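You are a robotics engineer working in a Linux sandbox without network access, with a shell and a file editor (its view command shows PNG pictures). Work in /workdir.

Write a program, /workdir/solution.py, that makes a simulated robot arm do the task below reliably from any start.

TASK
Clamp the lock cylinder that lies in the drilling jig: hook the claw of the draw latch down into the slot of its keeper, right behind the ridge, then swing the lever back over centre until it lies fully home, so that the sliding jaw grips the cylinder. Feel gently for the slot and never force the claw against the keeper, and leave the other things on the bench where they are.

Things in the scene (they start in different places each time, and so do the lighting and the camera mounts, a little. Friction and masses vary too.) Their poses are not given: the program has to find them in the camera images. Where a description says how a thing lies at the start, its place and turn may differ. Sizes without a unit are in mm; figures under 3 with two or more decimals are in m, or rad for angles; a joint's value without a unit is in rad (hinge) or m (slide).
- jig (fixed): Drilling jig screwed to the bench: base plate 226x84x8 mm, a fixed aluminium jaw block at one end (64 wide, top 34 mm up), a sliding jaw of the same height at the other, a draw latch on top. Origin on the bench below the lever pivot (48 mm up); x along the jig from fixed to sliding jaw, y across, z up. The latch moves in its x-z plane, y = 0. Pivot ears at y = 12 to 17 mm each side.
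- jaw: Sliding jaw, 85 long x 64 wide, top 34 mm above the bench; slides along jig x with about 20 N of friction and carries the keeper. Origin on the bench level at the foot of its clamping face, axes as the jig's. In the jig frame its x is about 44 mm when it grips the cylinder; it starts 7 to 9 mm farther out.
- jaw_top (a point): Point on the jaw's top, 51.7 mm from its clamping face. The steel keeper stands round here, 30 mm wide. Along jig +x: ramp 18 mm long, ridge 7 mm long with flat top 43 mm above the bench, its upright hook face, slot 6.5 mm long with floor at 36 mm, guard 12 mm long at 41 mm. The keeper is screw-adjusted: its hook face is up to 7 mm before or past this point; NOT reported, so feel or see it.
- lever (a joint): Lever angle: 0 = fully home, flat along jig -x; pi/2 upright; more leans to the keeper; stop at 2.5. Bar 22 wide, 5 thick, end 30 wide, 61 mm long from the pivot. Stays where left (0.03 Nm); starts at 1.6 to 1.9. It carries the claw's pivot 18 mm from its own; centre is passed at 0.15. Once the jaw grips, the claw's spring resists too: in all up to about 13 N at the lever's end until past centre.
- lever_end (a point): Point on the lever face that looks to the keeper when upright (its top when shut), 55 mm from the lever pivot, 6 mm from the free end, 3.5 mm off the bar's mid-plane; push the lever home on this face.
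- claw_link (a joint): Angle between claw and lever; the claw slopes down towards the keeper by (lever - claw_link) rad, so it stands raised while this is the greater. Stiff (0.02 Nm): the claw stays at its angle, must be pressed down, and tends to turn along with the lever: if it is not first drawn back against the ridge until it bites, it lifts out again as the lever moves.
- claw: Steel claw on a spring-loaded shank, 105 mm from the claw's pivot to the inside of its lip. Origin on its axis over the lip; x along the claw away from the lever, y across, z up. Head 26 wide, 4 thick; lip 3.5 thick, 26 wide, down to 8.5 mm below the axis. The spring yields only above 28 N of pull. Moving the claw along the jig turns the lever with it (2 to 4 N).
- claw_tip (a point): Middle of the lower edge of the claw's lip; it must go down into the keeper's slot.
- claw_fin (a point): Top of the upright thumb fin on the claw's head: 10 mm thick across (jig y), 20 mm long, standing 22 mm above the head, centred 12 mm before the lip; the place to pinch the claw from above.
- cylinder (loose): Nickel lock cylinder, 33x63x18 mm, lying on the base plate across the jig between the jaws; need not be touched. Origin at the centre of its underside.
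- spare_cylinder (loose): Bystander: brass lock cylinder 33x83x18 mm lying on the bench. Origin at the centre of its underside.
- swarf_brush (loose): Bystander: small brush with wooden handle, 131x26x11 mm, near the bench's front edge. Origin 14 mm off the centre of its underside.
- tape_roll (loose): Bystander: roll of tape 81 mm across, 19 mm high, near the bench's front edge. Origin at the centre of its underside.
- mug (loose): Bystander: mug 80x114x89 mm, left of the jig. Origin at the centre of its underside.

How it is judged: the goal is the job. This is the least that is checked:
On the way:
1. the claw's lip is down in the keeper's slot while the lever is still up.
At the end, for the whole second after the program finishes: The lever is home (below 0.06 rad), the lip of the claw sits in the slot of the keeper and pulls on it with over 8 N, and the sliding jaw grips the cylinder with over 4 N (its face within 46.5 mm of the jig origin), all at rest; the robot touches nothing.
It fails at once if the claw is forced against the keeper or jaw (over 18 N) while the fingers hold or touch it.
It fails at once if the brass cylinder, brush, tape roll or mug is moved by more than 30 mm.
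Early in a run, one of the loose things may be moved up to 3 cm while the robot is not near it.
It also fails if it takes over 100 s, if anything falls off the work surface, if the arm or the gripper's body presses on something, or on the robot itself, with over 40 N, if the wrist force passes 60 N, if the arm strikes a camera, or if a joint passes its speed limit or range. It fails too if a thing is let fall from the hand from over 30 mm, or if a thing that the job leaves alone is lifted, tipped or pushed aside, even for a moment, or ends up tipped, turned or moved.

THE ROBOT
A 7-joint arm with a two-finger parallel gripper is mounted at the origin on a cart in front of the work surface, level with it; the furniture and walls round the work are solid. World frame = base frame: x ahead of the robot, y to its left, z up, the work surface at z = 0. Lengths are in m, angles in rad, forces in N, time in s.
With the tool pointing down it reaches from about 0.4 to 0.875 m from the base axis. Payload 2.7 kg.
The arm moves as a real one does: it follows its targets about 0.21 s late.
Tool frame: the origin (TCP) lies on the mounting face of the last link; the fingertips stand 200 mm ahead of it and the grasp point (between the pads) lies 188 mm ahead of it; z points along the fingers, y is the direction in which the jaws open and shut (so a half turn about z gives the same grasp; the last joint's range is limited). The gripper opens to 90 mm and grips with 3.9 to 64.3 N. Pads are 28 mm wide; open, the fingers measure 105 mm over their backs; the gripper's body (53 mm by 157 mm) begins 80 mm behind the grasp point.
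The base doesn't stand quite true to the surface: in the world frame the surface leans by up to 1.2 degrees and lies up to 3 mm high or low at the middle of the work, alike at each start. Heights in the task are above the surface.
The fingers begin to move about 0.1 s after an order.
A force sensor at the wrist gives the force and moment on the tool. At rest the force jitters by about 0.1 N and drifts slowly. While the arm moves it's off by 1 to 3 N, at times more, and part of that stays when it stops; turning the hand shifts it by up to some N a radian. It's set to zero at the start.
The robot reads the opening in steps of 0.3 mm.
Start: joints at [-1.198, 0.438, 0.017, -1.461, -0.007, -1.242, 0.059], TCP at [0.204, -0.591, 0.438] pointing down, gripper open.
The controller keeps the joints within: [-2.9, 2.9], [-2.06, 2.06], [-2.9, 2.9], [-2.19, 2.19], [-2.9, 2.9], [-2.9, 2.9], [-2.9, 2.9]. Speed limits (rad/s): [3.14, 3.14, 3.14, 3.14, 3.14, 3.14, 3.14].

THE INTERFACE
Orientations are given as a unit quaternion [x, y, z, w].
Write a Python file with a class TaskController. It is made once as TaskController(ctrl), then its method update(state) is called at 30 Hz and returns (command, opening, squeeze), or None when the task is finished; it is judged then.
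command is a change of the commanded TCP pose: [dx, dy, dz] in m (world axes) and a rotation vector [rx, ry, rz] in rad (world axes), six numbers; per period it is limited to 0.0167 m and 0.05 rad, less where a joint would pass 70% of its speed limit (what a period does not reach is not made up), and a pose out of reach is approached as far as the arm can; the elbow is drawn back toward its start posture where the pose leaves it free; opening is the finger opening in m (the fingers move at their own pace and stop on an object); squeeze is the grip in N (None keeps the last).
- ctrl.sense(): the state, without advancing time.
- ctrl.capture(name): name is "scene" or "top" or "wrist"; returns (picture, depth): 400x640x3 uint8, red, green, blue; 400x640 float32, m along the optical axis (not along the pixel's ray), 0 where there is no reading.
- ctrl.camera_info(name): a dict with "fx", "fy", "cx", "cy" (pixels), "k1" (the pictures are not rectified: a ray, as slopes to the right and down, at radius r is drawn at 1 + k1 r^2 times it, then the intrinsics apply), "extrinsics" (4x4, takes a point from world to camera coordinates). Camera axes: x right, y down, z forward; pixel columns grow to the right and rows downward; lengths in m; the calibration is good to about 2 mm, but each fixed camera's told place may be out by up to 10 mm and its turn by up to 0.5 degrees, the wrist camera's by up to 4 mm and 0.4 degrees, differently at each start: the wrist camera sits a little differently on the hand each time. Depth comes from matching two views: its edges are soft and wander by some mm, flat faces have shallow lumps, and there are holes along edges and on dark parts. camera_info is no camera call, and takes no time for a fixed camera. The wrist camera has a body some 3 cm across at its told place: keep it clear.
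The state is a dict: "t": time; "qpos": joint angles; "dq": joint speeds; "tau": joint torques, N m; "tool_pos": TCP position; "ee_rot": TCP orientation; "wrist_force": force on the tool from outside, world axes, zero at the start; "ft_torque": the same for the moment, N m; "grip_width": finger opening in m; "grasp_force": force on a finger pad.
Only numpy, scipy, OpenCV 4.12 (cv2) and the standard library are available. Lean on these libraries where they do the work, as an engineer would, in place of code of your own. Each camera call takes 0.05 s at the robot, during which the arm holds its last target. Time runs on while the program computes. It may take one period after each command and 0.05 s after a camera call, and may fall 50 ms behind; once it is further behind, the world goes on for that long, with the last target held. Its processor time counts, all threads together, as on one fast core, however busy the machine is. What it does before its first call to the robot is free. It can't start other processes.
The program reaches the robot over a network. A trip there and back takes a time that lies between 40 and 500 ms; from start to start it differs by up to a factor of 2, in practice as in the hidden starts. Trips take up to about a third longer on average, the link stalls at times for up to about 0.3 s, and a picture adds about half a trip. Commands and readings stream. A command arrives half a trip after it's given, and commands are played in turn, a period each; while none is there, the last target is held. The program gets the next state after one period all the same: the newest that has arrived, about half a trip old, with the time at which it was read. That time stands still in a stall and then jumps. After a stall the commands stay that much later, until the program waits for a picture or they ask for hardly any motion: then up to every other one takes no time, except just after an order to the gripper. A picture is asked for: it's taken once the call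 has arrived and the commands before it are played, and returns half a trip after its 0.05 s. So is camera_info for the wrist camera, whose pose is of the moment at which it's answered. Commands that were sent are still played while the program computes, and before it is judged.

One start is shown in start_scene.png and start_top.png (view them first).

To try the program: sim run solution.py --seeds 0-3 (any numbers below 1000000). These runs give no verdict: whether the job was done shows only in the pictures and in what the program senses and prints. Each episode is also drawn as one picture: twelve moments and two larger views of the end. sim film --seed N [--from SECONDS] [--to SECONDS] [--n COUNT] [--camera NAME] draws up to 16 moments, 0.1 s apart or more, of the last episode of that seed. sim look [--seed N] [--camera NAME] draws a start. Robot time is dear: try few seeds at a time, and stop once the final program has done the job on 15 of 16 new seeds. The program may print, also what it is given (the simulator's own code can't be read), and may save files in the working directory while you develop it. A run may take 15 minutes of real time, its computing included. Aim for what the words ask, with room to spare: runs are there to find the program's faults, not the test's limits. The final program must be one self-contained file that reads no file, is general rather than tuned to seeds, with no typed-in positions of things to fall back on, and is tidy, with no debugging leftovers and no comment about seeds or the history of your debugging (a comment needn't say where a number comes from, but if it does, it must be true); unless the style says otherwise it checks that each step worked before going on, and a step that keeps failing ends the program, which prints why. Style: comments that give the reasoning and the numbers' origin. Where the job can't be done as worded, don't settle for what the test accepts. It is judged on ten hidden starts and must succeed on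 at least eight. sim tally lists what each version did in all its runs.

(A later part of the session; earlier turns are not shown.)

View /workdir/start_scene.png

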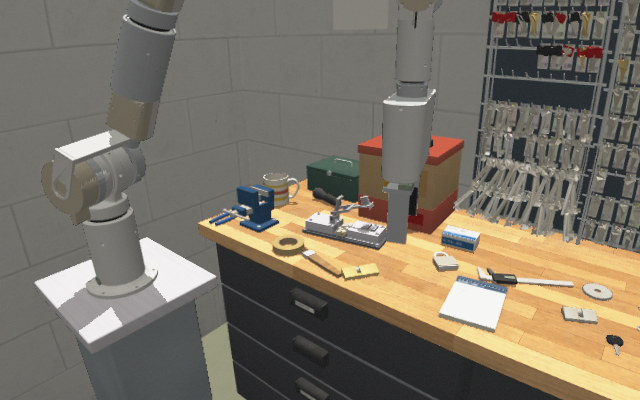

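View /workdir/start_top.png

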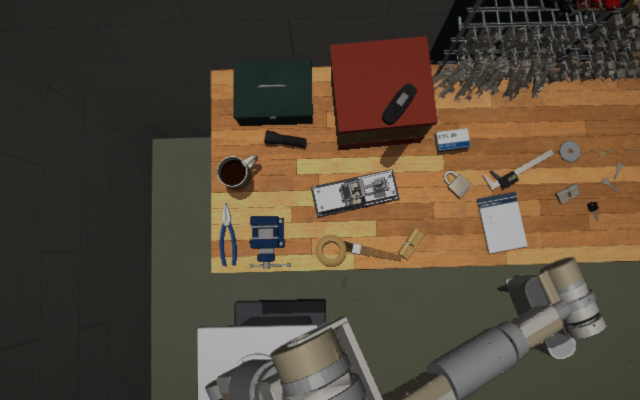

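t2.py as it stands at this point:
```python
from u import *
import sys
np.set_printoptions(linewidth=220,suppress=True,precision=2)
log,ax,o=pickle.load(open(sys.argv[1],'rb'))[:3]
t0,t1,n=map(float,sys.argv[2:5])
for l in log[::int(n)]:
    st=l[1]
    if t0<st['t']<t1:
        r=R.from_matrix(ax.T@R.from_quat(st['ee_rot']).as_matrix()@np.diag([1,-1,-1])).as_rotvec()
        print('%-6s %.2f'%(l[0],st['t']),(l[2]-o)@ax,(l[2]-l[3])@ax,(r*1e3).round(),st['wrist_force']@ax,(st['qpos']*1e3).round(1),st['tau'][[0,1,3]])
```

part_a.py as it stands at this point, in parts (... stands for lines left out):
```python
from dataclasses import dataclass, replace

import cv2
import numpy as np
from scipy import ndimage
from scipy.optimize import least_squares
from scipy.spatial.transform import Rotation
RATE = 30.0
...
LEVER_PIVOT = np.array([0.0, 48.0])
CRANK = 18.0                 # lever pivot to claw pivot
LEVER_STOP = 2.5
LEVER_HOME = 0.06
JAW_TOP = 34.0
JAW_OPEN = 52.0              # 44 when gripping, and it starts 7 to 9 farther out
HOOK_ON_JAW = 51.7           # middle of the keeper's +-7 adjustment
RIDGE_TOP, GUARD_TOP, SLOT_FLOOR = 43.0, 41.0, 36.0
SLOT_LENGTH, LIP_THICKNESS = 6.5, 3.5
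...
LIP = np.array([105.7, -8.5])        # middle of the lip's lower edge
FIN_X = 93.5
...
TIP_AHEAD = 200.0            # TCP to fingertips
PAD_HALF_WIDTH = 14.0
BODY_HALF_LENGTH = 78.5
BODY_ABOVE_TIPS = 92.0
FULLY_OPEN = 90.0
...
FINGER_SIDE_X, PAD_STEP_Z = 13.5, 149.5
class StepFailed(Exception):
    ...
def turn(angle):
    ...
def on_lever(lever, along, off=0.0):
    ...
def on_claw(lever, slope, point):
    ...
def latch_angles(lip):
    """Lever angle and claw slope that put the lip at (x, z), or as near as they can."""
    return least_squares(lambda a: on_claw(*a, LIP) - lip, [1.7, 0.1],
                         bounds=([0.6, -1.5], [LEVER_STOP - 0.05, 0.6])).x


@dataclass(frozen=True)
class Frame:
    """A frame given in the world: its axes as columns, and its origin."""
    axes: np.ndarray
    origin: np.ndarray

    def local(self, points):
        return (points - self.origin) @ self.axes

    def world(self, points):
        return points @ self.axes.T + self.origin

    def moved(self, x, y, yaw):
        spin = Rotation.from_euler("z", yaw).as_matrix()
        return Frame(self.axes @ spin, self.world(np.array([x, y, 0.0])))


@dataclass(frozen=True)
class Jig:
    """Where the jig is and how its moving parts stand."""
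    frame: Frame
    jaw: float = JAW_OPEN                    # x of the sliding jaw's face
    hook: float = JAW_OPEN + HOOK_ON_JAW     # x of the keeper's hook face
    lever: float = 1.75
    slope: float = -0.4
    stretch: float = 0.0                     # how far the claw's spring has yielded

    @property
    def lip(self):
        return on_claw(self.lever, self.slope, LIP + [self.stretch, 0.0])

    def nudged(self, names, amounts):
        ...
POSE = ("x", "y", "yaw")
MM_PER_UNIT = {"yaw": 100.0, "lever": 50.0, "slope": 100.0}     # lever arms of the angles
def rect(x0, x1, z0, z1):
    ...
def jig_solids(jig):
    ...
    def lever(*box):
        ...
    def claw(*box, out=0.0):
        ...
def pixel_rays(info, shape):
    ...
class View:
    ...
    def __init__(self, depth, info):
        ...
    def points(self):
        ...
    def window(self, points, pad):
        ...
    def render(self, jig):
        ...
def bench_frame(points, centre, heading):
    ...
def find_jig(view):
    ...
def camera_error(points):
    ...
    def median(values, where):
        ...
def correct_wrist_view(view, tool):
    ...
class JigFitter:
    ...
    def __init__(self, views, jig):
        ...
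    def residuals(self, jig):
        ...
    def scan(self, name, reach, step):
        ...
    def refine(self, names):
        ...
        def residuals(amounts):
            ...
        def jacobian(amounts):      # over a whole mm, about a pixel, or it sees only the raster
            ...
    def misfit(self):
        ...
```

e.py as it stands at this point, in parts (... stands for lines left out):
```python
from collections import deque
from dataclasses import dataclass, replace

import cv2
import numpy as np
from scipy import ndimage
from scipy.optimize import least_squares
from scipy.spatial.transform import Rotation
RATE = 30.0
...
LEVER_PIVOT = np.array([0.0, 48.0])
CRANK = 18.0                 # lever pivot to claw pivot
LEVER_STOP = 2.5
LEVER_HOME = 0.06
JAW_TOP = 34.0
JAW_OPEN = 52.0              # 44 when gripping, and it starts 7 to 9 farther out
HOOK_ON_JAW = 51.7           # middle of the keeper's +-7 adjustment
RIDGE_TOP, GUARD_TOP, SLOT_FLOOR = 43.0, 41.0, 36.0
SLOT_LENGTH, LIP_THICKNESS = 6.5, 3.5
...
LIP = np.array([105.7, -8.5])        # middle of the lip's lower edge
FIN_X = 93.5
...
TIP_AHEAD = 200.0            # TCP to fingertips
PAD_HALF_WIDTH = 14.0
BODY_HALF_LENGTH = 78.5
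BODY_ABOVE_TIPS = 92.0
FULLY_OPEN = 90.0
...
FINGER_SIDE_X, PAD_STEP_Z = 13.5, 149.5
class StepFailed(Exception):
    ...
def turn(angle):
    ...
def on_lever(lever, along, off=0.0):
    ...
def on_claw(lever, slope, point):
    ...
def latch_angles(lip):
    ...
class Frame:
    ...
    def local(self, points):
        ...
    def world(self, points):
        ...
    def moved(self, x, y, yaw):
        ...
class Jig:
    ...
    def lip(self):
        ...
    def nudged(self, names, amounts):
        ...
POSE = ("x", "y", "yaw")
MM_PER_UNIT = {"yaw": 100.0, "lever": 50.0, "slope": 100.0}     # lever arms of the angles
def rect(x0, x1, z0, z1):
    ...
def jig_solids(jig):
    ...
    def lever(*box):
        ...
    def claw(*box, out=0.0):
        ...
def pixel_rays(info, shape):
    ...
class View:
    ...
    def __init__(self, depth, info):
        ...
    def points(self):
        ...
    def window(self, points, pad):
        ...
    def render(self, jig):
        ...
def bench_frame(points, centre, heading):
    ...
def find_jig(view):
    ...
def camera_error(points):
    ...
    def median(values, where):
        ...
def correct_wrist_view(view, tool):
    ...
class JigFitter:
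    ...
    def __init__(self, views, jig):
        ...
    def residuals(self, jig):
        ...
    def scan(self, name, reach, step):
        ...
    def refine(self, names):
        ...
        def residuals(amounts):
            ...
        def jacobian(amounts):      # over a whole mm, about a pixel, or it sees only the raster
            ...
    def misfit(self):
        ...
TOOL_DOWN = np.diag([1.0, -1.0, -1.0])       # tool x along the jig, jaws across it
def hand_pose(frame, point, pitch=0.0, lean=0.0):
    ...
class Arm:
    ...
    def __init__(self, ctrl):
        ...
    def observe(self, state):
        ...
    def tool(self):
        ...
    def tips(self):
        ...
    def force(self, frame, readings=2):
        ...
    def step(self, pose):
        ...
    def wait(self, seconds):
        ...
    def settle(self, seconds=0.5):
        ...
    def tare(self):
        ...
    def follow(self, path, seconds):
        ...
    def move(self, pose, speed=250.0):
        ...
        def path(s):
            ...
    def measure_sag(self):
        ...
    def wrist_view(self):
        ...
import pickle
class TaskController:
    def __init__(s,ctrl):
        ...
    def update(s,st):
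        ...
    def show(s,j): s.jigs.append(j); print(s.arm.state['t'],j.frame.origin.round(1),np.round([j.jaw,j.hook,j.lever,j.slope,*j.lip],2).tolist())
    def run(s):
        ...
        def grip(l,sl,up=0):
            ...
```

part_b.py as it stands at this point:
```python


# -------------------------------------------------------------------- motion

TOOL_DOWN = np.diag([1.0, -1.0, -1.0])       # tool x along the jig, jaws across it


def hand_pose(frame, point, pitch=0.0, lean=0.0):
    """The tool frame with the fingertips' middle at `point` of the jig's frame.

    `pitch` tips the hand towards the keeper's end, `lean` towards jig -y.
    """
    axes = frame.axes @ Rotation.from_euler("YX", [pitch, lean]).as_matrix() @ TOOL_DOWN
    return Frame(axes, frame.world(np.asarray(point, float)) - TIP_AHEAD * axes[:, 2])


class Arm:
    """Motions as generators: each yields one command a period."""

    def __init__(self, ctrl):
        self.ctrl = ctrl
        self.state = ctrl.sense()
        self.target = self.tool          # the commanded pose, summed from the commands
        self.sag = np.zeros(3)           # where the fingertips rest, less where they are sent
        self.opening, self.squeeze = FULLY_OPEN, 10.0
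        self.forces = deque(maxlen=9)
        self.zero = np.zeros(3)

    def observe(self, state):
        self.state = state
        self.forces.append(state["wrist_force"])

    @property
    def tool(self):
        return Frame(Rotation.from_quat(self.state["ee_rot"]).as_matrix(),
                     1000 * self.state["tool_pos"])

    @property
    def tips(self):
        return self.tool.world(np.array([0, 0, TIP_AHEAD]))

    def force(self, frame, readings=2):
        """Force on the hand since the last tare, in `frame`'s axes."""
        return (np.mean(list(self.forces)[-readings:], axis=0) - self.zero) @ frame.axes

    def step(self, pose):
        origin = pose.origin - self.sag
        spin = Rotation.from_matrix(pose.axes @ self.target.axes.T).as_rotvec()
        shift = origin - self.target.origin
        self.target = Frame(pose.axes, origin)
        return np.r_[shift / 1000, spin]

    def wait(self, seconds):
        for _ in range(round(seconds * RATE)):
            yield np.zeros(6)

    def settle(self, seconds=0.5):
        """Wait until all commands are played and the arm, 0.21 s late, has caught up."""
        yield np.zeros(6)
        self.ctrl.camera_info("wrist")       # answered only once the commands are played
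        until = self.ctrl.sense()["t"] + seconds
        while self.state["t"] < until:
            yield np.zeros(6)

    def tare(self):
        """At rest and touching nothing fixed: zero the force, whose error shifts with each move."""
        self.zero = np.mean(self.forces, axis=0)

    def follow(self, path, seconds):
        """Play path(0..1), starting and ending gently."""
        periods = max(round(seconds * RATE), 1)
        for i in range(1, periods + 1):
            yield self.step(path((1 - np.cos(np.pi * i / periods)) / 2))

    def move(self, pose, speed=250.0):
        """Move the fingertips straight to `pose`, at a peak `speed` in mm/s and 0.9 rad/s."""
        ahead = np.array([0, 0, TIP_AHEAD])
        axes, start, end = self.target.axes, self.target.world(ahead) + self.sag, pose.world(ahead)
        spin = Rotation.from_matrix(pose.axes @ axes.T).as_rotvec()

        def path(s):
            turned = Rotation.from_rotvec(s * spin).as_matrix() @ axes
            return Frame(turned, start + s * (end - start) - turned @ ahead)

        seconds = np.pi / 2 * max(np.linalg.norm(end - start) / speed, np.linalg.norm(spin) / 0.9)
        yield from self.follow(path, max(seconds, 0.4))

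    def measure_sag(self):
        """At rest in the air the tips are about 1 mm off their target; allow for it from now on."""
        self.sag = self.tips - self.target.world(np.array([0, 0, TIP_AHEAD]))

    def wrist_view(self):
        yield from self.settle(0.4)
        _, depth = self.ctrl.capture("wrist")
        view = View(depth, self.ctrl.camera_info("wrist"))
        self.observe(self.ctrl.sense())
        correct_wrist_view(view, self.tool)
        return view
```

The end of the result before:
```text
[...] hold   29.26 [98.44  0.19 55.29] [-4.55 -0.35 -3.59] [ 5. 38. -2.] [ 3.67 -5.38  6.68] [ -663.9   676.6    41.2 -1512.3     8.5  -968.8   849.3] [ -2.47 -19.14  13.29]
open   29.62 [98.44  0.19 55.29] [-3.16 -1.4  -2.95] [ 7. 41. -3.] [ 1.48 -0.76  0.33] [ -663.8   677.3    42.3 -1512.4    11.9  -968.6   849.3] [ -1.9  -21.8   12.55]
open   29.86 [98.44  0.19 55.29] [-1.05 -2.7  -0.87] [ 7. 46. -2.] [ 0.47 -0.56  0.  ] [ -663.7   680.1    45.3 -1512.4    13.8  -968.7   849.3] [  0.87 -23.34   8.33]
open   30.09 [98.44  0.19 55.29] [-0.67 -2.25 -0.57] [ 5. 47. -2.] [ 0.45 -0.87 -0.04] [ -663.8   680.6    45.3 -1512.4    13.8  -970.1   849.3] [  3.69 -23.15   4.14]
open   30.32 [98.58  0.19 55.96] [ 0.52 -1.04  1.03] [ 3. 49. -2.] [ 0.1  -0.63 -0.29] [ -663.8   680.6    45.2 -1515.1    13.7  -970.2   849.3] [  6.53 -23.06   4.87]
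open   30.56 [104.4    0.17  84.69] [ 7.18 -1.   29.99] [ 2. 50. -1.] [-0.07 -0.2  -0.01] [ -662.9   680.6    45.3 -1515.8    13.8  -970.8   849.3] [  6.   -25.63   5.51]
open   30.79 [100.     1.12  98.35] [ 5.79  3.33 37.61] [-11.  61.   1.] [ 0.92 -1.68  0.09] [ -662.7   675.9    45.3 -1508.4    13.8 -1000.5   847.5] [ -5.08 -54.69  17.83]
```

```bash
cd /workdir; python3 - <<'E'
a=open('part_a.py').read()
a=a.replace("from dataclasses import","from collections import deque\nfrom dataclasses import")
a=a.replace("""    hook: float = JAW_OPEN + HOOK_ON_JAW     # x of the keeper's hook face
""","""    keeper: float = HOOK_ON_JAW              # from there to the keeper's hook face
""")
a=a.replace("""    @property
    def lip(self):""","""    @property
    def hook(self):
        return self.jaw + self.keeper

    @property
    def lip(self):""")
open('part_a.py','w').write(a)
E
cat > part_b.py <<'E'


# -------------------------------------------------------------------- motion

TOOL_DOWN = np.diag([1.0, -1.0, -1.0])       # tool x along the jig, jaws across it
TIPS = np.array([0.0, 0.0, TIP_AHEAD])


def hand_pose(frame, point, pitch=0.0, lean=0.0, held=TIPS):
    """The tool frame that puts its point `held` at `point` of the jig's frame.

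    `pitch` tips the hand's top towards the keeper's end, `lean` towards jig -y.
    """
    axes = frame.axes @ Rotation.from_euler("YX", [pitch, lean]).as_matrix() @ TOOL_DOWN
    return Frame(axes, frame.world(np.asarray(point, float)) - axes @ held)


def lean_to_clear(points, x_from, x_to, margin):
    """The lean that keeps the gripper's body `margin` away from tall things beside the jig.

    `points` are in the jig frame; the body will travel from `x_from` to `x_to`.
    """
    x, y, z = points.T
    # The body stays above 130 mm, but an upright face may be in view only lower down.
    tall = y[(z > 100) & (x > x_from) & (x < x_to) & (abs(y) > 50)]
    if len(tall) < 30:
        return 0.0
    nearest = tall[np.argsort(abs(tall))[20]]       # the 20 nearer ones may be stray pixels
    lacking = BODY_HALF_LENGTH + margin - abs(nearest)
    return np.sign(nearest) * np.clip(lacking / BODY_ABOVE_TIPS, 0.0, 0.3)


def ease(seconds):
    """Progress from 0 to 1, a value a period, starting and ending gently."""
    periods = round(seconds * RATE)
    return (1 - np.cos(np.pi * np.arange(1, periods + 1) / periods)) / 2


class Arm:
    """The robot. Its motions are generators that yield one command a period."""

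    def __init__(self, ctrl):
        self.ctrl = ctrl
        self.state = ctrl.sense()
        self.target = self.tool          # the commanded pose, summed from the commands
        self.opening, self.squeeze = FULLY_OPEN, PINCH
        self.forces = deque(maxlen=8)
        self.zero = np.zeros(3)
        self.stale = 0                   # periods for which the readings have stood still

    def observe(self, state):
        self.stale = self.stale + 1 if state["t"] == self.state["t"] else 0
        self.state = state
        self.forces.append(state["wrist_force"])

    @property
    def tool(self):
        return Frame(Rotation.from_quat(self.state["ee_rot"]).as_matrix(),
                     1000 * self.state["tool_pos"])

    def force(self, frame):
        """Force on the hand in `frame`'s axes, smoothed over three readings."""
        return (np.mean(list(self.forces)[-3:], axis=0) - self.zero) @ frame.axes

    def tare(self):
        """Zero the force, at rest in the air: its error shifts with every move and turn."""
        self.zero = np.mean(self.forces, axis=0)

    def step(self, pose):
        spin = Rotation.from_matrix(pose.axes @ self.target.axes.T).as_rotvec()
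        shift = pose.origin - self.target.origin
        self.target = pose
        return np.r_[shift / 1000, spin]

    def feel_step(self, pose):
        """One period of a move in contact, which must not go on blind while the link stalls."""
        yield self.step(pose)
        while self.stale > 2:
            yield np.zeros(6)

    def settle(self, seconds=0.5):
        """Wait until all commands are played and the arm, 0.21 s late, has caught up."""
        yield np.zeros(6)
        self.ctrl.camera_info("wrist")       # answered only once the commands are played
        until = self.ctrl.sense()["t"] + seconds
        while self.state["t"] < until:
            yield np.zeros(6)

    def move(self, pose, speed=250.0):
        """Move the fingertips straight to `pose`, at most at `speed` mm/s and 0.9 rad/s."""
        axes, start, end = self.target.axes, self.target.world(TIPS), pose.world(TIPS)
        spin = Rotation.from_matrix(pose.axes @ axes.T).as_rotvec()
        seconds = np.pi / 2 * max(np.linalg.norm(end - start) / speed, np.linalg.norm(spin) / 0.9)
        for s in ease(max(seconds, 0.4)):
            turned = Rotation.from_rotvec(s * spin).as_matrix() @ axes
            yield self.step(Frame(turned, start + s * (end - start) - turned @ TIPS))

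    def look_from(self, pose):
        """Go to `pose` with the fingers open, and return the wrist camera's corrected view."""
        self.opening = FULLY_OPEN
        yield from self.move(pose)
        yield from self.settle()
        _, depth = self.ctrl.capture("wrist")
        view = View(depth, self.ctrl.camera_info("wrist"))
        self.observe(self.ctrl.sense())
        correct_wrist_view(view, self.tool)
        self.tare()
        return view


# ------------------------------------------------------------------- the job

# Fingertip height for looking and for travel. Open fingers straddle the claw, and
# the gripper's body, 92 mm higher, passes over the tallest thing near the jig (215 mm).
CLEAR = 150.0
PINCH = 8.0          # N: enough to draw the claw, and the fin slips before much more builds up
GRIP_HEIGHT = 9.0    # fingertips above the claw's axis: 13 mm of pad on the fin, clear of the head
GRIP_PITCH = -0.15   # hand against claw, so that the hand ends upright, as it was when tared
PRESS = 3.0          # N of the lip on the keeper while feeling
BITE = 9.5           # N of draw: turning the lever and sliding on the guard take up to about 7
GENTLE = 14.0        # N at the wrist at which feeling is given up; the claw may take 18
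IN_SLOT = 39.3       # lip height: between resting on the floor (36.5) and on the guard (41.3)
ATTEMPTS = 3
LAST_START = 62.0    # s: an attempt takes up to 35 of the 100 allowed


class TaskController:
    def __init__(self, ctrl):
        self.ctrl = ctrl
        self.arm = Arm(ctrl)
        self.jig = None
        self.pinch_lean = self.push_lean = 0.0
        self.commands = self.job()

    def update(self, state):
        self.arm.observe(state)
        try:
            return next(self.commands), self.arm.opening / 1000, self.arm.squeeze
        except StopIteration:
            return None
        except StepFailed as failure:
            self.report(f"giving up: {failure}")
            return None

    def report(self, text):
        print(f"{self.arm.state['t']:5.1f} s  {text}")

    def job(self):
        yield from self.survey()
        for _ in range(ATTEMPTS):
            try:
                yield from self.hook_claw()
                yield from self.close_lever()
                return
            except StepFailed as failure:
                self.report(failure)
                # Once the lever is well down, the claw has too little leverage to raise it.
                if self.arm.state["t"] > LAST_START or self.jig.lever < 0.6:
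                    break
        raise StepFailed("the latch could not be closed")

    # ---- looking

    def survey(self):
        """Find the jig from above, then measure it from three places with the wrist camera."""
        _, depth = self.ctrl.capture("top")
        rough = find_jig(View(depth, self.ctrl.camera_info("top")))
        views = [(yield from self.arm.look_from(hand_pose(rough, [-10, 0, 200])))]
        fitter = JigFitter(views, Jig(rough))
        for scan in (("y", 27, 3), ("x", 27, 3), ("slope", 60, 4), ("lever", 12, 2)):
            fitter.scan(*scan)
        fitter.refine((*POSE, "jaw", "lever", "slope"))
        # The keeper shows from under the claw only when the camera is well past it.
        # Several places also average out the wander of the depth edges.
        for x in (45, 90):
            views.append((yield from self.arm.look_from(hand_pose(fitter.jig.frame, [x, 0, CLEAR]))))
        fitter = JigFitter(views, fitter.jig)
        fitter.scan("keeper", 10, 2)
        fitter.refine((*POSE, "jaw", "keeper", "lever", "slope"))
        self.accept(fitter)
        if abs(self.jig.keeper - HOOK_ON_JAW) > 7 + 4:      # its range, and slack for the camera
            raise StepFailed("the keeper is not where it can be")
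        around = self.jig.frame.local(np.vstack([view.points()[view.valid] for view in views]))
        self.pinch_lean = lean_to_clear(around, -20, 145, margin=10)
        self.push_lean = lean_to_clear(around, -125, 90, margin=25)    # the far end is less well seen

    def inspect(self, expected, *also):
        """Rise, look at the latch again and fit its moving parts, starting from `expected`."""
        frame = self.jig.frame
        x, y, z = frame.local(self.arm.target.world(TIPS))
        rise = frame.axes[:, 2] * max(CLEAR - 20 - z, 0.0)
        yield from self.arm.move(replace(self.arm.target, origin=self.arm.target.origin + rise))
        view = yield from self.arm.look_from(hand_pose(frame, [-10, 0, CLEAR]))
        fitter = JigFitter([view], expected)
        for scan in (("slope", 90, 5), ("lever", 30, 3), ("slope", 10, 2), ("jaw", 9, 3)):
            fitter.scan(*scan)
        fitter.refine(("jaw", "lever", "slope", *also))
        self.accept(fitter)

    def accept(self, fitter):
        jig = self.jig = fitter.jig
        self.report(f"seen: lever {jig.lever:.2f} rad, jaw at {jig.jaw:.1f}, lip "
                    f"{jig.lip[0] - jig.hook:.1f} past the hook face and {jig.lip[1]:.1f} high")
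        if fitter.misfit() > 0.08:       # a good fit misses 2 to 3 %, along the edges
            raise StepFailed("the pictures do not match the jig")

    def require_hooked(self):
        x, z = self.jig.lip
        if z > IN_SLOT or abs(x - self.jig.hook - SLOT_LENGTH / 2) > 6:
            raise StepFailed("the lip is not in the slot")

    # ---- hooking the claw

    def hook_claw(self):
        """Pinch the fin, bring the lip into the slot and against the ridge, let go and check."""
        arm, jig = self.arm, self.jig
        held = yield from self.pinch_fin()
        trouble = None
        try:
            lip = yield from self.carry_over_slot(held)
            yield from self.feel_into_slot(held, lip)
        except StepFailed as failure:
            trouble = failure
        lever, slope = latch_angles(jig.frame.local(arm.tool.world(held))[[0, 2]])
        # Under load the arm stands several mm short of its target. Take that back
        # first, or the hand would jump onto the claw as the fingers open.
        yield from arm.move(arm.tool)
        arm.opening = FULLY_OPEN
        yield from arm.settle(0.4)
        yield from self.inspect(replace(jig, lever=lever, slope=slope))
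        if trouble:
            raise trouble
        self.require_hooked()

    def pinch_fin(self):
        """Take the fin between the pads; returns where the lip then is in the tool frame."""
        arm, jig = self.arm, self.jig

        def over_fin(height):
            x, z = on_claw(jig.lever, jig.slope, [FIN_X, height])
            return hand_pose(jig.frame, [x, 0, z], jig.slope + GRIP_PITCH, self.pinch_lean)

        yield from arm.move(over_fin(GRIP_HEIGHT + 25))
        arm.opening, arm.squeeze = 40.0, PINCH        # still wider than the claw's head
        yield from arm.move(over_fin(GRIP_HEIGHT), 40)
        yield from arm.settle()
        arm.opening = 0.0
        deadline = arm.state["t"] + 2.0
        while arm.state["grasp_force"] < PINCH / 2 and arm.state["t"] < deadline:
            yield np.zeros(6)
        # From this moment on the claw goes where the hand goes.
        held = arm.tool.local(jig.frame.world(np.insert(jig.lip, 1, 0.0)))
        yield from arm.settle(0.2)
        if not 8.0 < 1000 * arm.state["grip_width"] < 17.0:     # 10 thick; more if the hand leans
            arm.opening = FULLY_OPEN
            yield from arm.settle()
            yield from self.inspect(jig)
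            raise StepFailed("the fin is not between the pads")
        return held

    def centre_step(self, force):
        """This period's move across the jig that eases the side load on the rigid hinge.

        The pinch is about 3 N/mm stiff (measured), so this settles in about a second.
        """
        return np.clip(0.35 * force[1], -2.0, 2.0) / RATE

    def carry_over_slot(self, held):
        """Swing the claw down, turning the hand with it, to hover over the slot's far edge.

        The aim errs towards the guard: from there drawing back finds the slot,
        whereas from the ridge it would lead away. Returns the lip's target.
        """
        arm, jig = self.arm, self.jig
        start = np.array([jig.lever, jig.slope])
        end = latch_angles([jig.hook + SLOT_LENGTH - LIP_THICKNESS / 2, RIDGE_TOP + 5])
        y = 0.0
        for s in np.r_[ease(3.0), np.ones(15)]:
            force = arm.force(jig.frame)
            if np.linalg.norm(force) > GENTLE:
                raise StepFailed("the claw resists being lowered")
            y += self.centre_step(force)
            lever, slope = start + s * (end - start)
            lip = np.insert(on_claw(lever, slope, LIP), 1, y)
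            yield from arm.feel_step(
                hand_pose(jig.frame, lip, slope + GRIP_PITCH, self.pinch_lean, held))
        return lip

    def feel_into_slot(self, held, lip):
        """Keep the lip lightly pressed down and draw it back until it bites on the ridge."""
        arm, jig = self.arm, self.jig
        axes = arm.target.axes
        deadline = arm.state["t"] + 14.0
        while True:
            force = arm.force(jig.frame)
            x, _, z = jig.frame.local(arm.tool.world(held))
            if force[0] > BITE:
                self.report(f"bite felt, lip {x - jig.hook:.1f} past the hook face and {z:.1f} high")
                return
            if np.linalg.norm(force) > GENTLE:
                raise StepFailed("too much force on the claw")
            if x < jig.hook - 5 or z < SLOT_FLOOR - 5 or arm.state["t"] > deadline:
                raise StepFailed("no slot felt")
            # Drawing back pauses whenever the lip is unsupported, so that it reaches
            # the slot's floor before the hook face. At 4 mm/s the force overshoots
            # by only a few N in the 0.4 s that link and arm take to stop.
            draw = 4.0 if force[2] > PRESS / 2 else 0.0
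            sink = np.clip(1.3 * (PRESS - force[2]), -3.0, 4.0)
            lip = lip + [-draw / RATE, self.centre_step(force), -sink / RATE]
            yield from arm.feel_step(Frame(axes, jig.frame.world(lip) - axes @ held))

    # ---- closing the lever

    def push_pose(self, lever):
        """The hand's pose with the leading edge of its closed fingertips on the lever's face."""
        # Well inside the lever's end while it is upright, where the edge could slip
        # over; out at the end once it is low, for leverage.
        along = np.interp(lever, [0.5, 1.3], [55.0, 48.0])
        x, z = on_lever(lever, along, 3.5)
        # While the lever leans to the keeper, it is its end that meets the fingers' side.
        x += (58.0 - along) * max(-np.cos(lever), 0.0)
        # Pitching back lifts the trailing edge clear of the claw's pivot: the claw
        # pulls with over 18 N by then and must not be touched.
        pitch = np.interp(lever, [0.4, 1.4], [-0.25, 0.0])
        edge = TIPS - [PAD_HALF_WIDTH, 0.0, 0.0]
        return hand_pose(self.jig.frame, [x, 0.0, z], pitch, self.push_lean, edge)

    def close_lever(self):
        """Push the lever home, and check that the latch is shut and the jaw has come in."""
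        before = self.jig
        lever = yield from self.push_lever()
        # Leave along the face's normal, so as not to drag the lever or the claw.
        yield from self.arm.move(self.push_pose(lever + 0.25), 60)
        drawn = on_lever(before.lever, CRANK)[0] - on_lever(lever, CRANK)[0]
        expected = replace(before, lever=lever, jaw=before.jaw - min(drawn, 8.0),
                           stretch=max(drawn - 8.0, 0.0))
        yield from self.inspect(expected, "stretch")
        self.require_hooked()
        if self.jig.lever > LEVER_HOME:
            raise StepFailed("the lever is not home")
        self.report("clamped")

    def push_lever(self):
        """Push the lever along its arc; returns the angle that it has reached."""
        arm, jig = self.arm, self.jig
        edge = TIPS - [PAD_HALF_WIDTH, 0.0, 0.0]
        angle = jig.lever + 0.2              # 10 mm short of the lever
        start = self.push_pose(angle)
        arm.opening, arm.squeeze = 0.0, 30.0
        above = jig.frame.axes[:, 2] * (CLEAR - 15 - jig.frame.local(start.world(TIPS))[2])
        yield from arm.move(replace(start, origin=start.origin + above))
        yield from arm.move(start, 80)
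        yield from arm.settle(0.3)
        arm.tare()
        deadline = arm.state["t"] + 14.0
        while True:
            force = arm.force(jig.frame)
            x, z = jig.frame.local(arm.tool.world(edge))[[0, 2]] - LEVER_PIVOT
            lever = np.arctan2(z, -x) - np.arcsin(3.5 / np.hypot(x, z))
            push = force[0] * np.sin(lever) + force[2] * np.cos(lever)
            self.dbg = (lever, angle, push)
            if (lever < 0.08 and push > 14) or np.linalg.norm(force) > 30:
                return max(lever, 0.0)
            if angle < -0.3 or arm.state["t"] > deadline:
                return max(lever, 0.0)
            angle -= np.interp(lever, [0.15, 0.6], [0.13, 0.45]) / RATE
            yield from arm.feel_step(self.push_pose(angle))
E
cat > dbg.py <<'E'


import pickle as _pk
_TC=TaskController
class TaskController(_TC):
    def __init__(s,c):
        super().__init__(c); s.log=[]; s.J=[]; s.V=[]
    def accept(s,f):
        j=f.jig; s.J.append((j.jaw,j.keeper,j.lever,j.slope,j.stretch,j.frame.axes,j.frame.origin))
        s.V.append([(v.depth,v.valid,v.info,v.camera.axes,v.camera.origin) for v,_,_ in f.views])
        print('      keeper %.1f slope %.2f stretch %.1f misfit %.3f'%(j.keeper,j.slope,j.stretch,f.misfit()),j.frame.origin.round(), 'yaw %.0f'%np.degrees(np.arctan2(j.frame.axes[0,0],-j.frame.axes[1,0])),'lean %.2f %.2f'%(s.pinch_lean,s.push_lean))
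        super().accept(f)
    def update(s,st):
        r=super().update(st)
        g=s.commands; names=[]
        while g is not None and hasattr(g,'gi_code'): names.append(g.gi_code.co_name); g=g.gi_yieldfrom
        names=[n for n in names if n not in('feel_step','job','hook_claw','close_lever')]
        tag='/'.join(n[:6] for n in names)
        if tag=='pinch_/move': tag='down'
        s.log.append((tag,st,s.arm.target.world(TIPS),s.arm.tool.world(TIPS),getattr(s,'dbg',None)))
        if r is None and s.J:
            o=s.J[0][-1]; _pk.dump((s.log,s.J[0][-2],o,s.J,s.V),open('data/r_%d_%d.pkl'%(round(o[0]),-round(o[1])),'wb'))
        return r
E
cat part_a.py part_b.py dbg.py > e.py; sim run e.py --seeds 1; python3 pl.py $(ls -t data/r_*|head -1)
```

View /workdir/a.png

```text
seed 1: ran (40.32 s, 2.59 s of it while the program computed)
  peaks (forces smoothed over 0.04 s; joint_speed as a share of its limit): {'wrist_N': 24.1, 'joint_speed': 0.31}
  printed:
          keeper 52.9 slope -0.34 stretch 0.0 misfit 0.030 [ 510. -310.    3.] yaw 5 lean 0.00 0.00
      7.5 s  seen: lever 1.77 rad, jaw at 53.3, lip -0.3 past the hook face and 93.4 high
     23.9 s  bite felt, lip -4.2 past the hook face and 35.9 high
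          keeper 52.9 slope 0.20 stretch 0.0 misfit 0.029 [ 510. -310.    3.] yaw 5 lean 0.00 0.00
     27.0 s  seen: lever 1.89 rad, jaw at 51.5, lip 3.3 past the hook face and 36.2 high
          keeper 52.9 slope 0.01 stretch 11.4 misfit 0.026 [ 510. -310.    2.] yaw 5 lean 0.00 0.00
     38.4 s  seen: lever -0.05 rad, jaw at 45.1, lip 1.0 past the hook face and 37.1 high
     38.4 s  clamped
seed 1 drawn, picture: /workdir/pics/film_10_1.png
1 run
```

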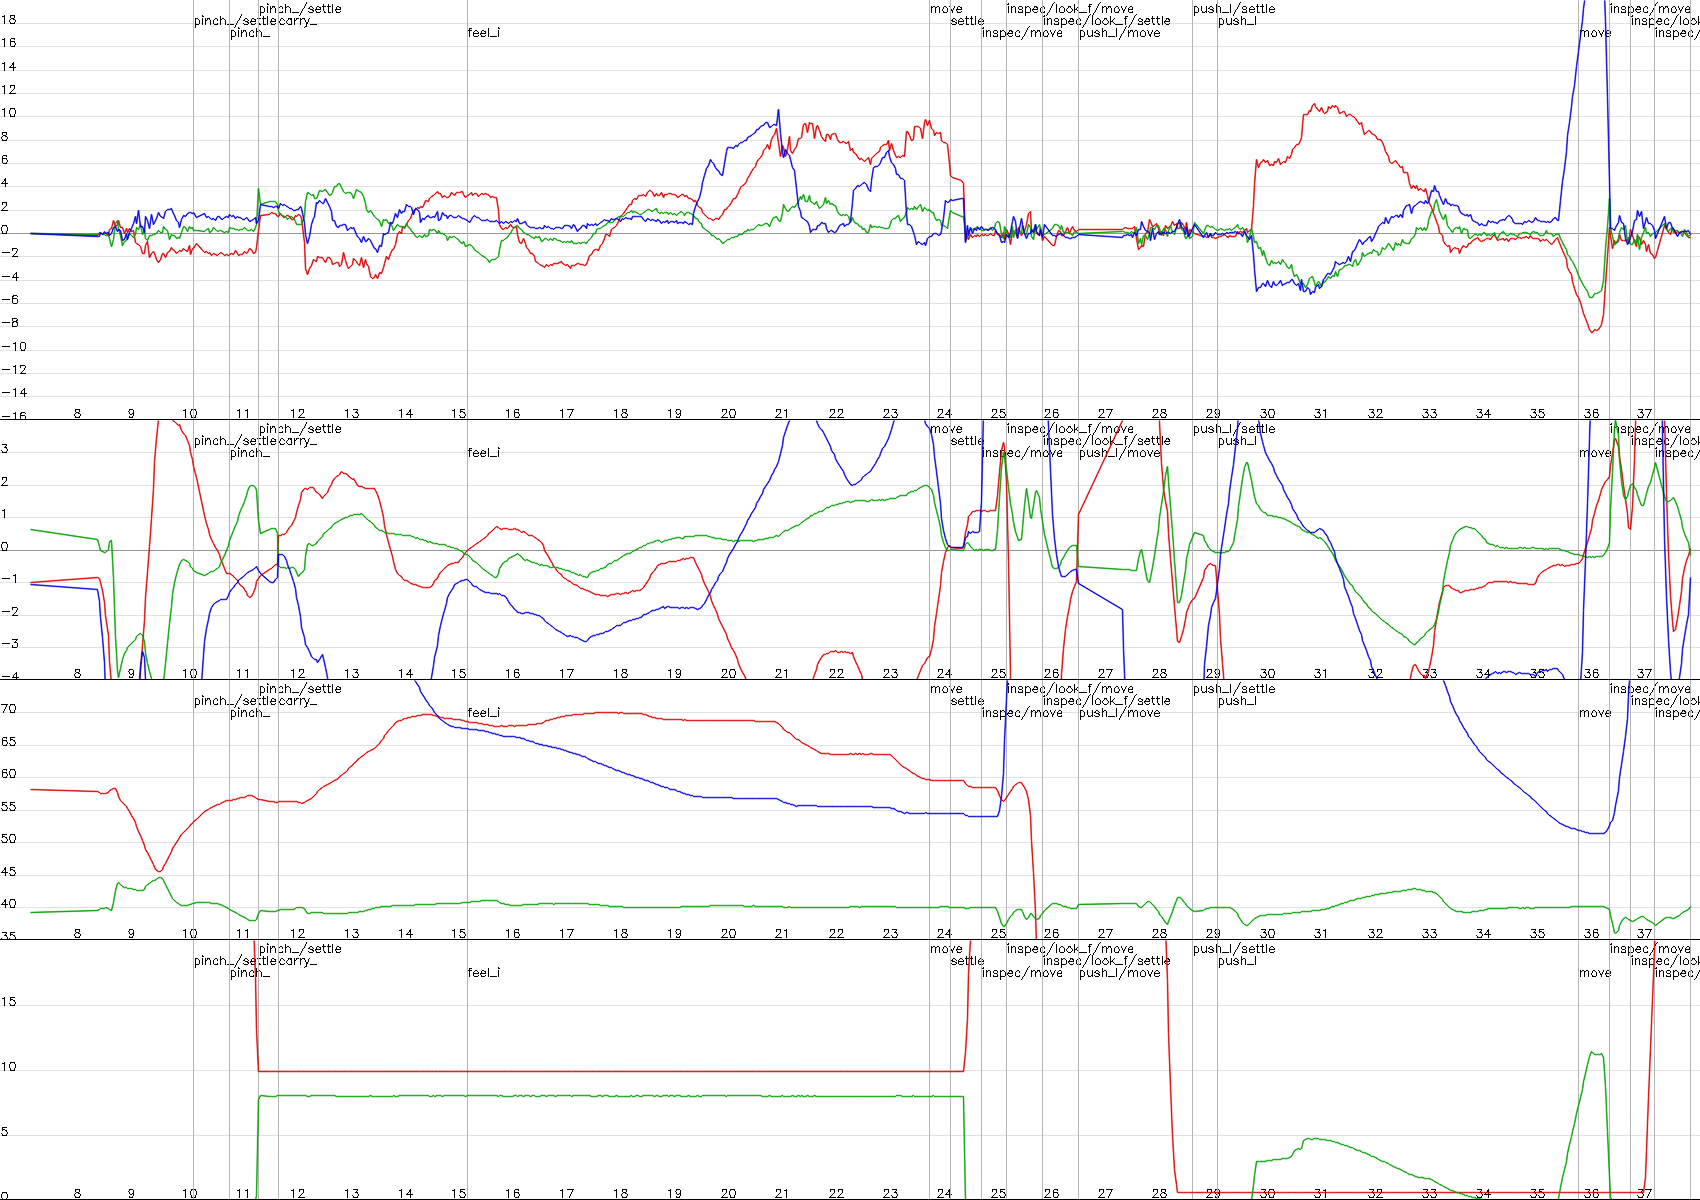

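```bash
cd /workdir; python3 t2.py $(ls -t data/r_*|head -1) 18.5 25 5; sim film --seed 1 --from 18.5 --to 24.5 --n 9 --camera wrist
```

View /workdir/pics/film_10_1.png

```text
feel_i 18.64 [101.25   0.12  57.55] [-0.97  0.19 -1.95] [  0. -73.  -0.] [3.61 1.34 1.38] [ -584.9   645.1   -14.6 -1589.    -60.9  -856.5   927. ] [  7.29 -20.75   2.31]
feel_i 18.81 [101.25   0.22  57.15] [-0.55  0.28 -1.84] [ -0. -72.  -0.] [3.51 1.49 1.1 ] [ -584.4   645.8   -14.8 -1589.2   -60.4  -856.5   926.9] [  7.2  -20.77   2.36]
feel_i 18.97 [101.25   0.32  56.73] [-0.41  0.28 -1.79] [ -0. -72.   0.] [3.4  1.15 1.  ] [ -583.9   646.4   -15.1 -1589.4   -60.   -855.7   926.8] [  7.17 -20.97   2.69]
feel_i 19.14 [101.25   0.4   56.29] [-0.36  0.37 -1.78] [ -0. -72.   0.] [3.44 1.02 1.02] [ -583.6   647.1   -15.4 -1589.5   -60.   -855.3   926.8] [  7.03 -20.89   2.87]
feel_i 19.31 [101.25   0.49  55.86] [-0.26  0.36 -1.76] [ -0. -72.  -0.] [3.39 1.04 0.97] [ -583.2   647.8   -15.8 -1589.5   -59.3  -854.6   926.6] [  7.33 -20.98   3.09]
feel_i 19.48 [101.25   0.57  55.4 ] [-0.23  0.42 -1.78] [ -0. -72.  -0.] [3.01 0.94 0.87] [ -583.    648.5   -16.1 -1589.5   -59.   -854.1   926.4] [  7.13 -21.1    3.31]
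feel_i 19.64 [100.72   0.64  55.23] [-0.75  0.46 -1.78] [ -1. -72.   0.] [2.21 0.13 3.84] [ -582.6   648.8   -16.5 -1589.5   -59.   -853.9   926.4] [  6.96 -19.58   3.53]
feel_i 19.81 [100.05   0.65  55.61] [-1.44  0.41 -1.31] [ -1. -72.   0.] [ 1.38 -0.67  6.41] [ -582.2   649.    -16.9 -1589.4   -59.   -853.6   926.4] [  6.94 -18.35   3.36]
feel_i 19.97 [99.38  0.62 56.11] [-2.1   0.36 -0.83] [ -1. -72.   0.] [ 1.29 -1.14  5.46] [ -581.6   649.    -17.5 -1589.5   -59.   -853.4   926.4] [  7.28 -19.37   2.43]
feel_i 20.13 [98.72  0.57 56.6 ] [-2.73  0.29 -0.27] [ -1. -73.   1.] [ 2.31 -1.24  7.44] [ -580.7   649.    -18.3 -1589.9   -59.1  -852.5   926.4] [  7.69 -21.83   1.93]
feel_i 20.31 [98.05  0.53 57.1 ] [-3.38  0.29  0.26] [ -1. -74.   1.] [ 3.45 -0.9   7.52] [ -579.9   649.    -19.1 -1590.3   -59.2  -851.9   926.4] [  8.16 -24.96   1.16]
feel_i 20.48 [97.38  0.51 57.6 ] [-4.01  0.29  0.81] [ -1. -74.   1.] [ 4.52 -0.52  8.05] [ -579.1   649.    -19.9 -1590.6   -59.2  -851.3   926.5] [  8.59 -28.03   0.38]
feel_i 20.64 [96.72  0.51 58.1 ] [-4.65  0.28  1.31] [ -1. -75.   1.] [ 5.78 -0.17  8.75] [ -578.3   648.9   -20.7 -1590.9   -59.3  -850.8   926.4] [  9.04 -31.11  -0.37]
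feel_i 20.80 [96.05  0.53 58.6 ] [-5.29  0.33  1.85] [ -1. -75.   1.] [7.16 0.11 9.29] [ -577.6   648.9   -21.4 -1591.2   -59.3  -850.3   927.2] [  9.48 -33.96  -1.06]
feel_i 20.98 [95.38  0.57 59.1 ] [-5.84  0.4   2.38] [ -1. -76.   0.] [8.46 0.72 9.39] [ -576.7   648.9   -22.2 -1591.5   -59.4  -849.9   927.9] [  9.94 -37.07  -1.85]
feel_i 21.14 [94.72  0.63 59.6 ] [-5.7   0.53  3.23] [ -2. -75.   1.] [7.61 1.11 7.03] [ -575.6   648.9   -22.4 -1592.5   -59.3  -849.9   928.4] [  9.11 -40.    -0.95]
feel_i 21.30 [94.05  0.73 60.1 ] [-5.32  0.66  4.19] [ -3. -74.   1.] [7.23 1.47 6.44] [ -574.4   649.    -22.4 -1593.7   -59.3  -849.9   929. ] [  9.45 -42.72  -1.01]
feel_i 21.48 [93.38  0.86 60.41] [-4.88  0.83  4.78] [ -4. -74.   2.] [8.25 2.51 1.95] [ -573.1   648.6   -22.4 -1595.2   -59.3  -849.8   929.8] [  9.19 -43.76  -0.14]
feel_i 21.64 [93.12  1.01 60.05] [-4.37  1.01  4.42] [ -4. -73.   2.] [9.58 2.61 0.68] [ -572.2   648.    -22.4 -1596.3   -59.3  -849.8   930.5] [  9.61 -44.81   0.18]
feel_i 21.81 [93.12  1.16 59.49] [-3.52  1.15  3.88] [ -4. -73.   2.] [9.34 1.82 0.74] [ -571.1   647.4   -22.5 -1597.4   -59.3  -849.8   931.2] [  9.61 -44.7    0.54]
feel_i 21.98 [93.12  1.29 59.  ] [-3.19  1.31  3.43] [ -4. -73.   2.] [8.53 1.9  0.5 ] [ -570.4   647.3   -23.2 -1597.8   -58.4  -849.8   931.4] [  9.42 -43.59   0.27]
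feel_i 22.14 [93.12  1.43 58.41] [-3.1   1.39  2.83] [ -5. -73.   2.] [8.67 1.71 0.18] [ -570.1   647.3   -23.3 -1597.8   -58.4  -849.9   931.7] [  9.95 -41.72   0.19]
feel_i 22.31 [93.12  1.52 57.88] [-3.13  1.46  2.32] [ -4. -73.   2.] [7.88 0.86 0.69] [ -570.1   647.3   -23.3 -1597.8   -58.4  -849.7   931.7] [ 10.31 -39.72   0.18]
feel_i 22.48 [92.98  1.58 57.5 ] [-3.28  1.5   2.01] [ -4. -73.   1.] [6.99 0.45 3.78] [ -570.1   647.3   -23.3 -1598.2   -58.4  -849.    932.2] [ 10.64 -37.63   0.72]
feel_i 22.64 [92.32  1.62 57.7 ] [-3.97  1.52  2.22] [ -4. -73.   1.] [ 6.41 -0.31  4.35] [ -570.1   647.3   -23.4 -1598.2   -58.4  -848.8   932.2] [ 10.91 -35.86   0.51]
feel_i 22.80 [91.65  1.62 57.94] [-4.64  1.54  2.47] [ -4. -74.   1.] [ 6.47 -0.2   4.59] [ -569.4   647.2   -24.1 -1598.5   -58.4  -848.3   932.4] [  9.45 -36.11   0.75]
feel_i 22.98 [90.98  1.64 58.41] [-5.28  1.53  2.97] [ -4. -74.   1.] [ 7.49 -0.19  6.14] [ -568.4   647.2   -25.  -1598.9   -58.5  -847.4   933. ] [ 10.13 -38.07  -0.17]
feel_i 23.14 [90.32  1.65 58.91] [-5.91  1.57  3.52] [ -4. -75.   0.] [ 7.17 -0.08  6.71] [ -567.6   647.2   -25.8 -1599.3   -58.5  -846.8   933.7] [ 10.62 -40.46  -0.88]
feel_i 23.31 [89.65  1.71 59.41] [-5.26  1.65  4.59] [ -5. -74.   1.] [6.66 0.85 5.1 ] [ -566.2   647.2   -25.7 -1600.8   -58.4  -846.8   934.3] [  9.16 -43.3    0.13]
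feel_i 23.48 [88.98  1.77 59.64] [-4.93  1.73  5.08] [ -6. -73.   2.] [8.82 1.52 0.87] [ -565.    646.9   -25.7 -1602.1   -58.5  -846.7   935. ] [  9.54 -44.34   0.62]
feel_i 23.64 [88.98  1.88 59.1 ] [-4.02  1.85  4.58] [ -6. -72.   2.] [ 9.22  1.41 -0.84] [ -564.2   646.3   -25.7 -1603.3   -57.8  -846.6   935.7] [  9.83 -45.45   0.87]
feel_i 23.81 [88.98  2.   58.43] [-3.44  1.97  3.89] [ -6. -72.   2.] [ 9.81  1.48 -0.95] [ -563.4   645.8   -25.8 -1604.2   -57.8  -846.6   936.2] [ 10.31 -45.4    0.8 ]
move   23.98 [89.81  1.53 57.35] [-2.34  1.46  2.89] [ -6. -72.   2.] [8.51 0.76 0.03] [ -563.1   645.8   -25.7 -1604.3   -57.8  -846.7   936.6] [ 10.13 -43.68   0.52]
move   24.14 [91.81  0.34 55.06] [-0.36  0.24  0.61] [ -6. -72.   2.] [7.9  0.02 1.4 ] [ -563.1   645.7   -25.8 -1604.5   -57.9  -846.4   936.6] [ 10.48 -41.02   1.16]
settle 24.31 [92.3   0.05 54.51] [0.08 0.   0.08] [ -6. -72.   2.] [4.91 1.14 2.9 ] [ -562.9   645.7   -26.1 -1604.7   -57.7  -846.    936.6] [  9.09 -32.58   1.97]
settle 24.61 [92.3   0.05 54.51] [1.03 0.19 0.55] [ -7. -71.   2.] [-0.48 -0.55 -0.06] [ -562.1   645.8   -26.  -1605.8   -57.4  -846.3   936.6] [  6.   -30.01   4.94]
settle 24.77 [92.3   0.05 54.51] [ 1.22 -0.01  0.55] [ -7. -71.   3.] [-0.02 -0.1   0.62] [ -561.7   645.8   -26.  -1605.7   -57.4  -846.3   936.6] [  6.01 -32.19   6.15]
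inspec/move 24.94 [92.3   0.05 68.72] [ 1.2   0.01 14.75] [ -7. -71.   3.] [-0.09 -0.33  0.4 ] [ -561.7   645.8   -26.  -1605.8   -57.5  -846.3   936.6] [  5.15 -34.12   7.49]
picture: /workdir/pics/part_0_1.png
```

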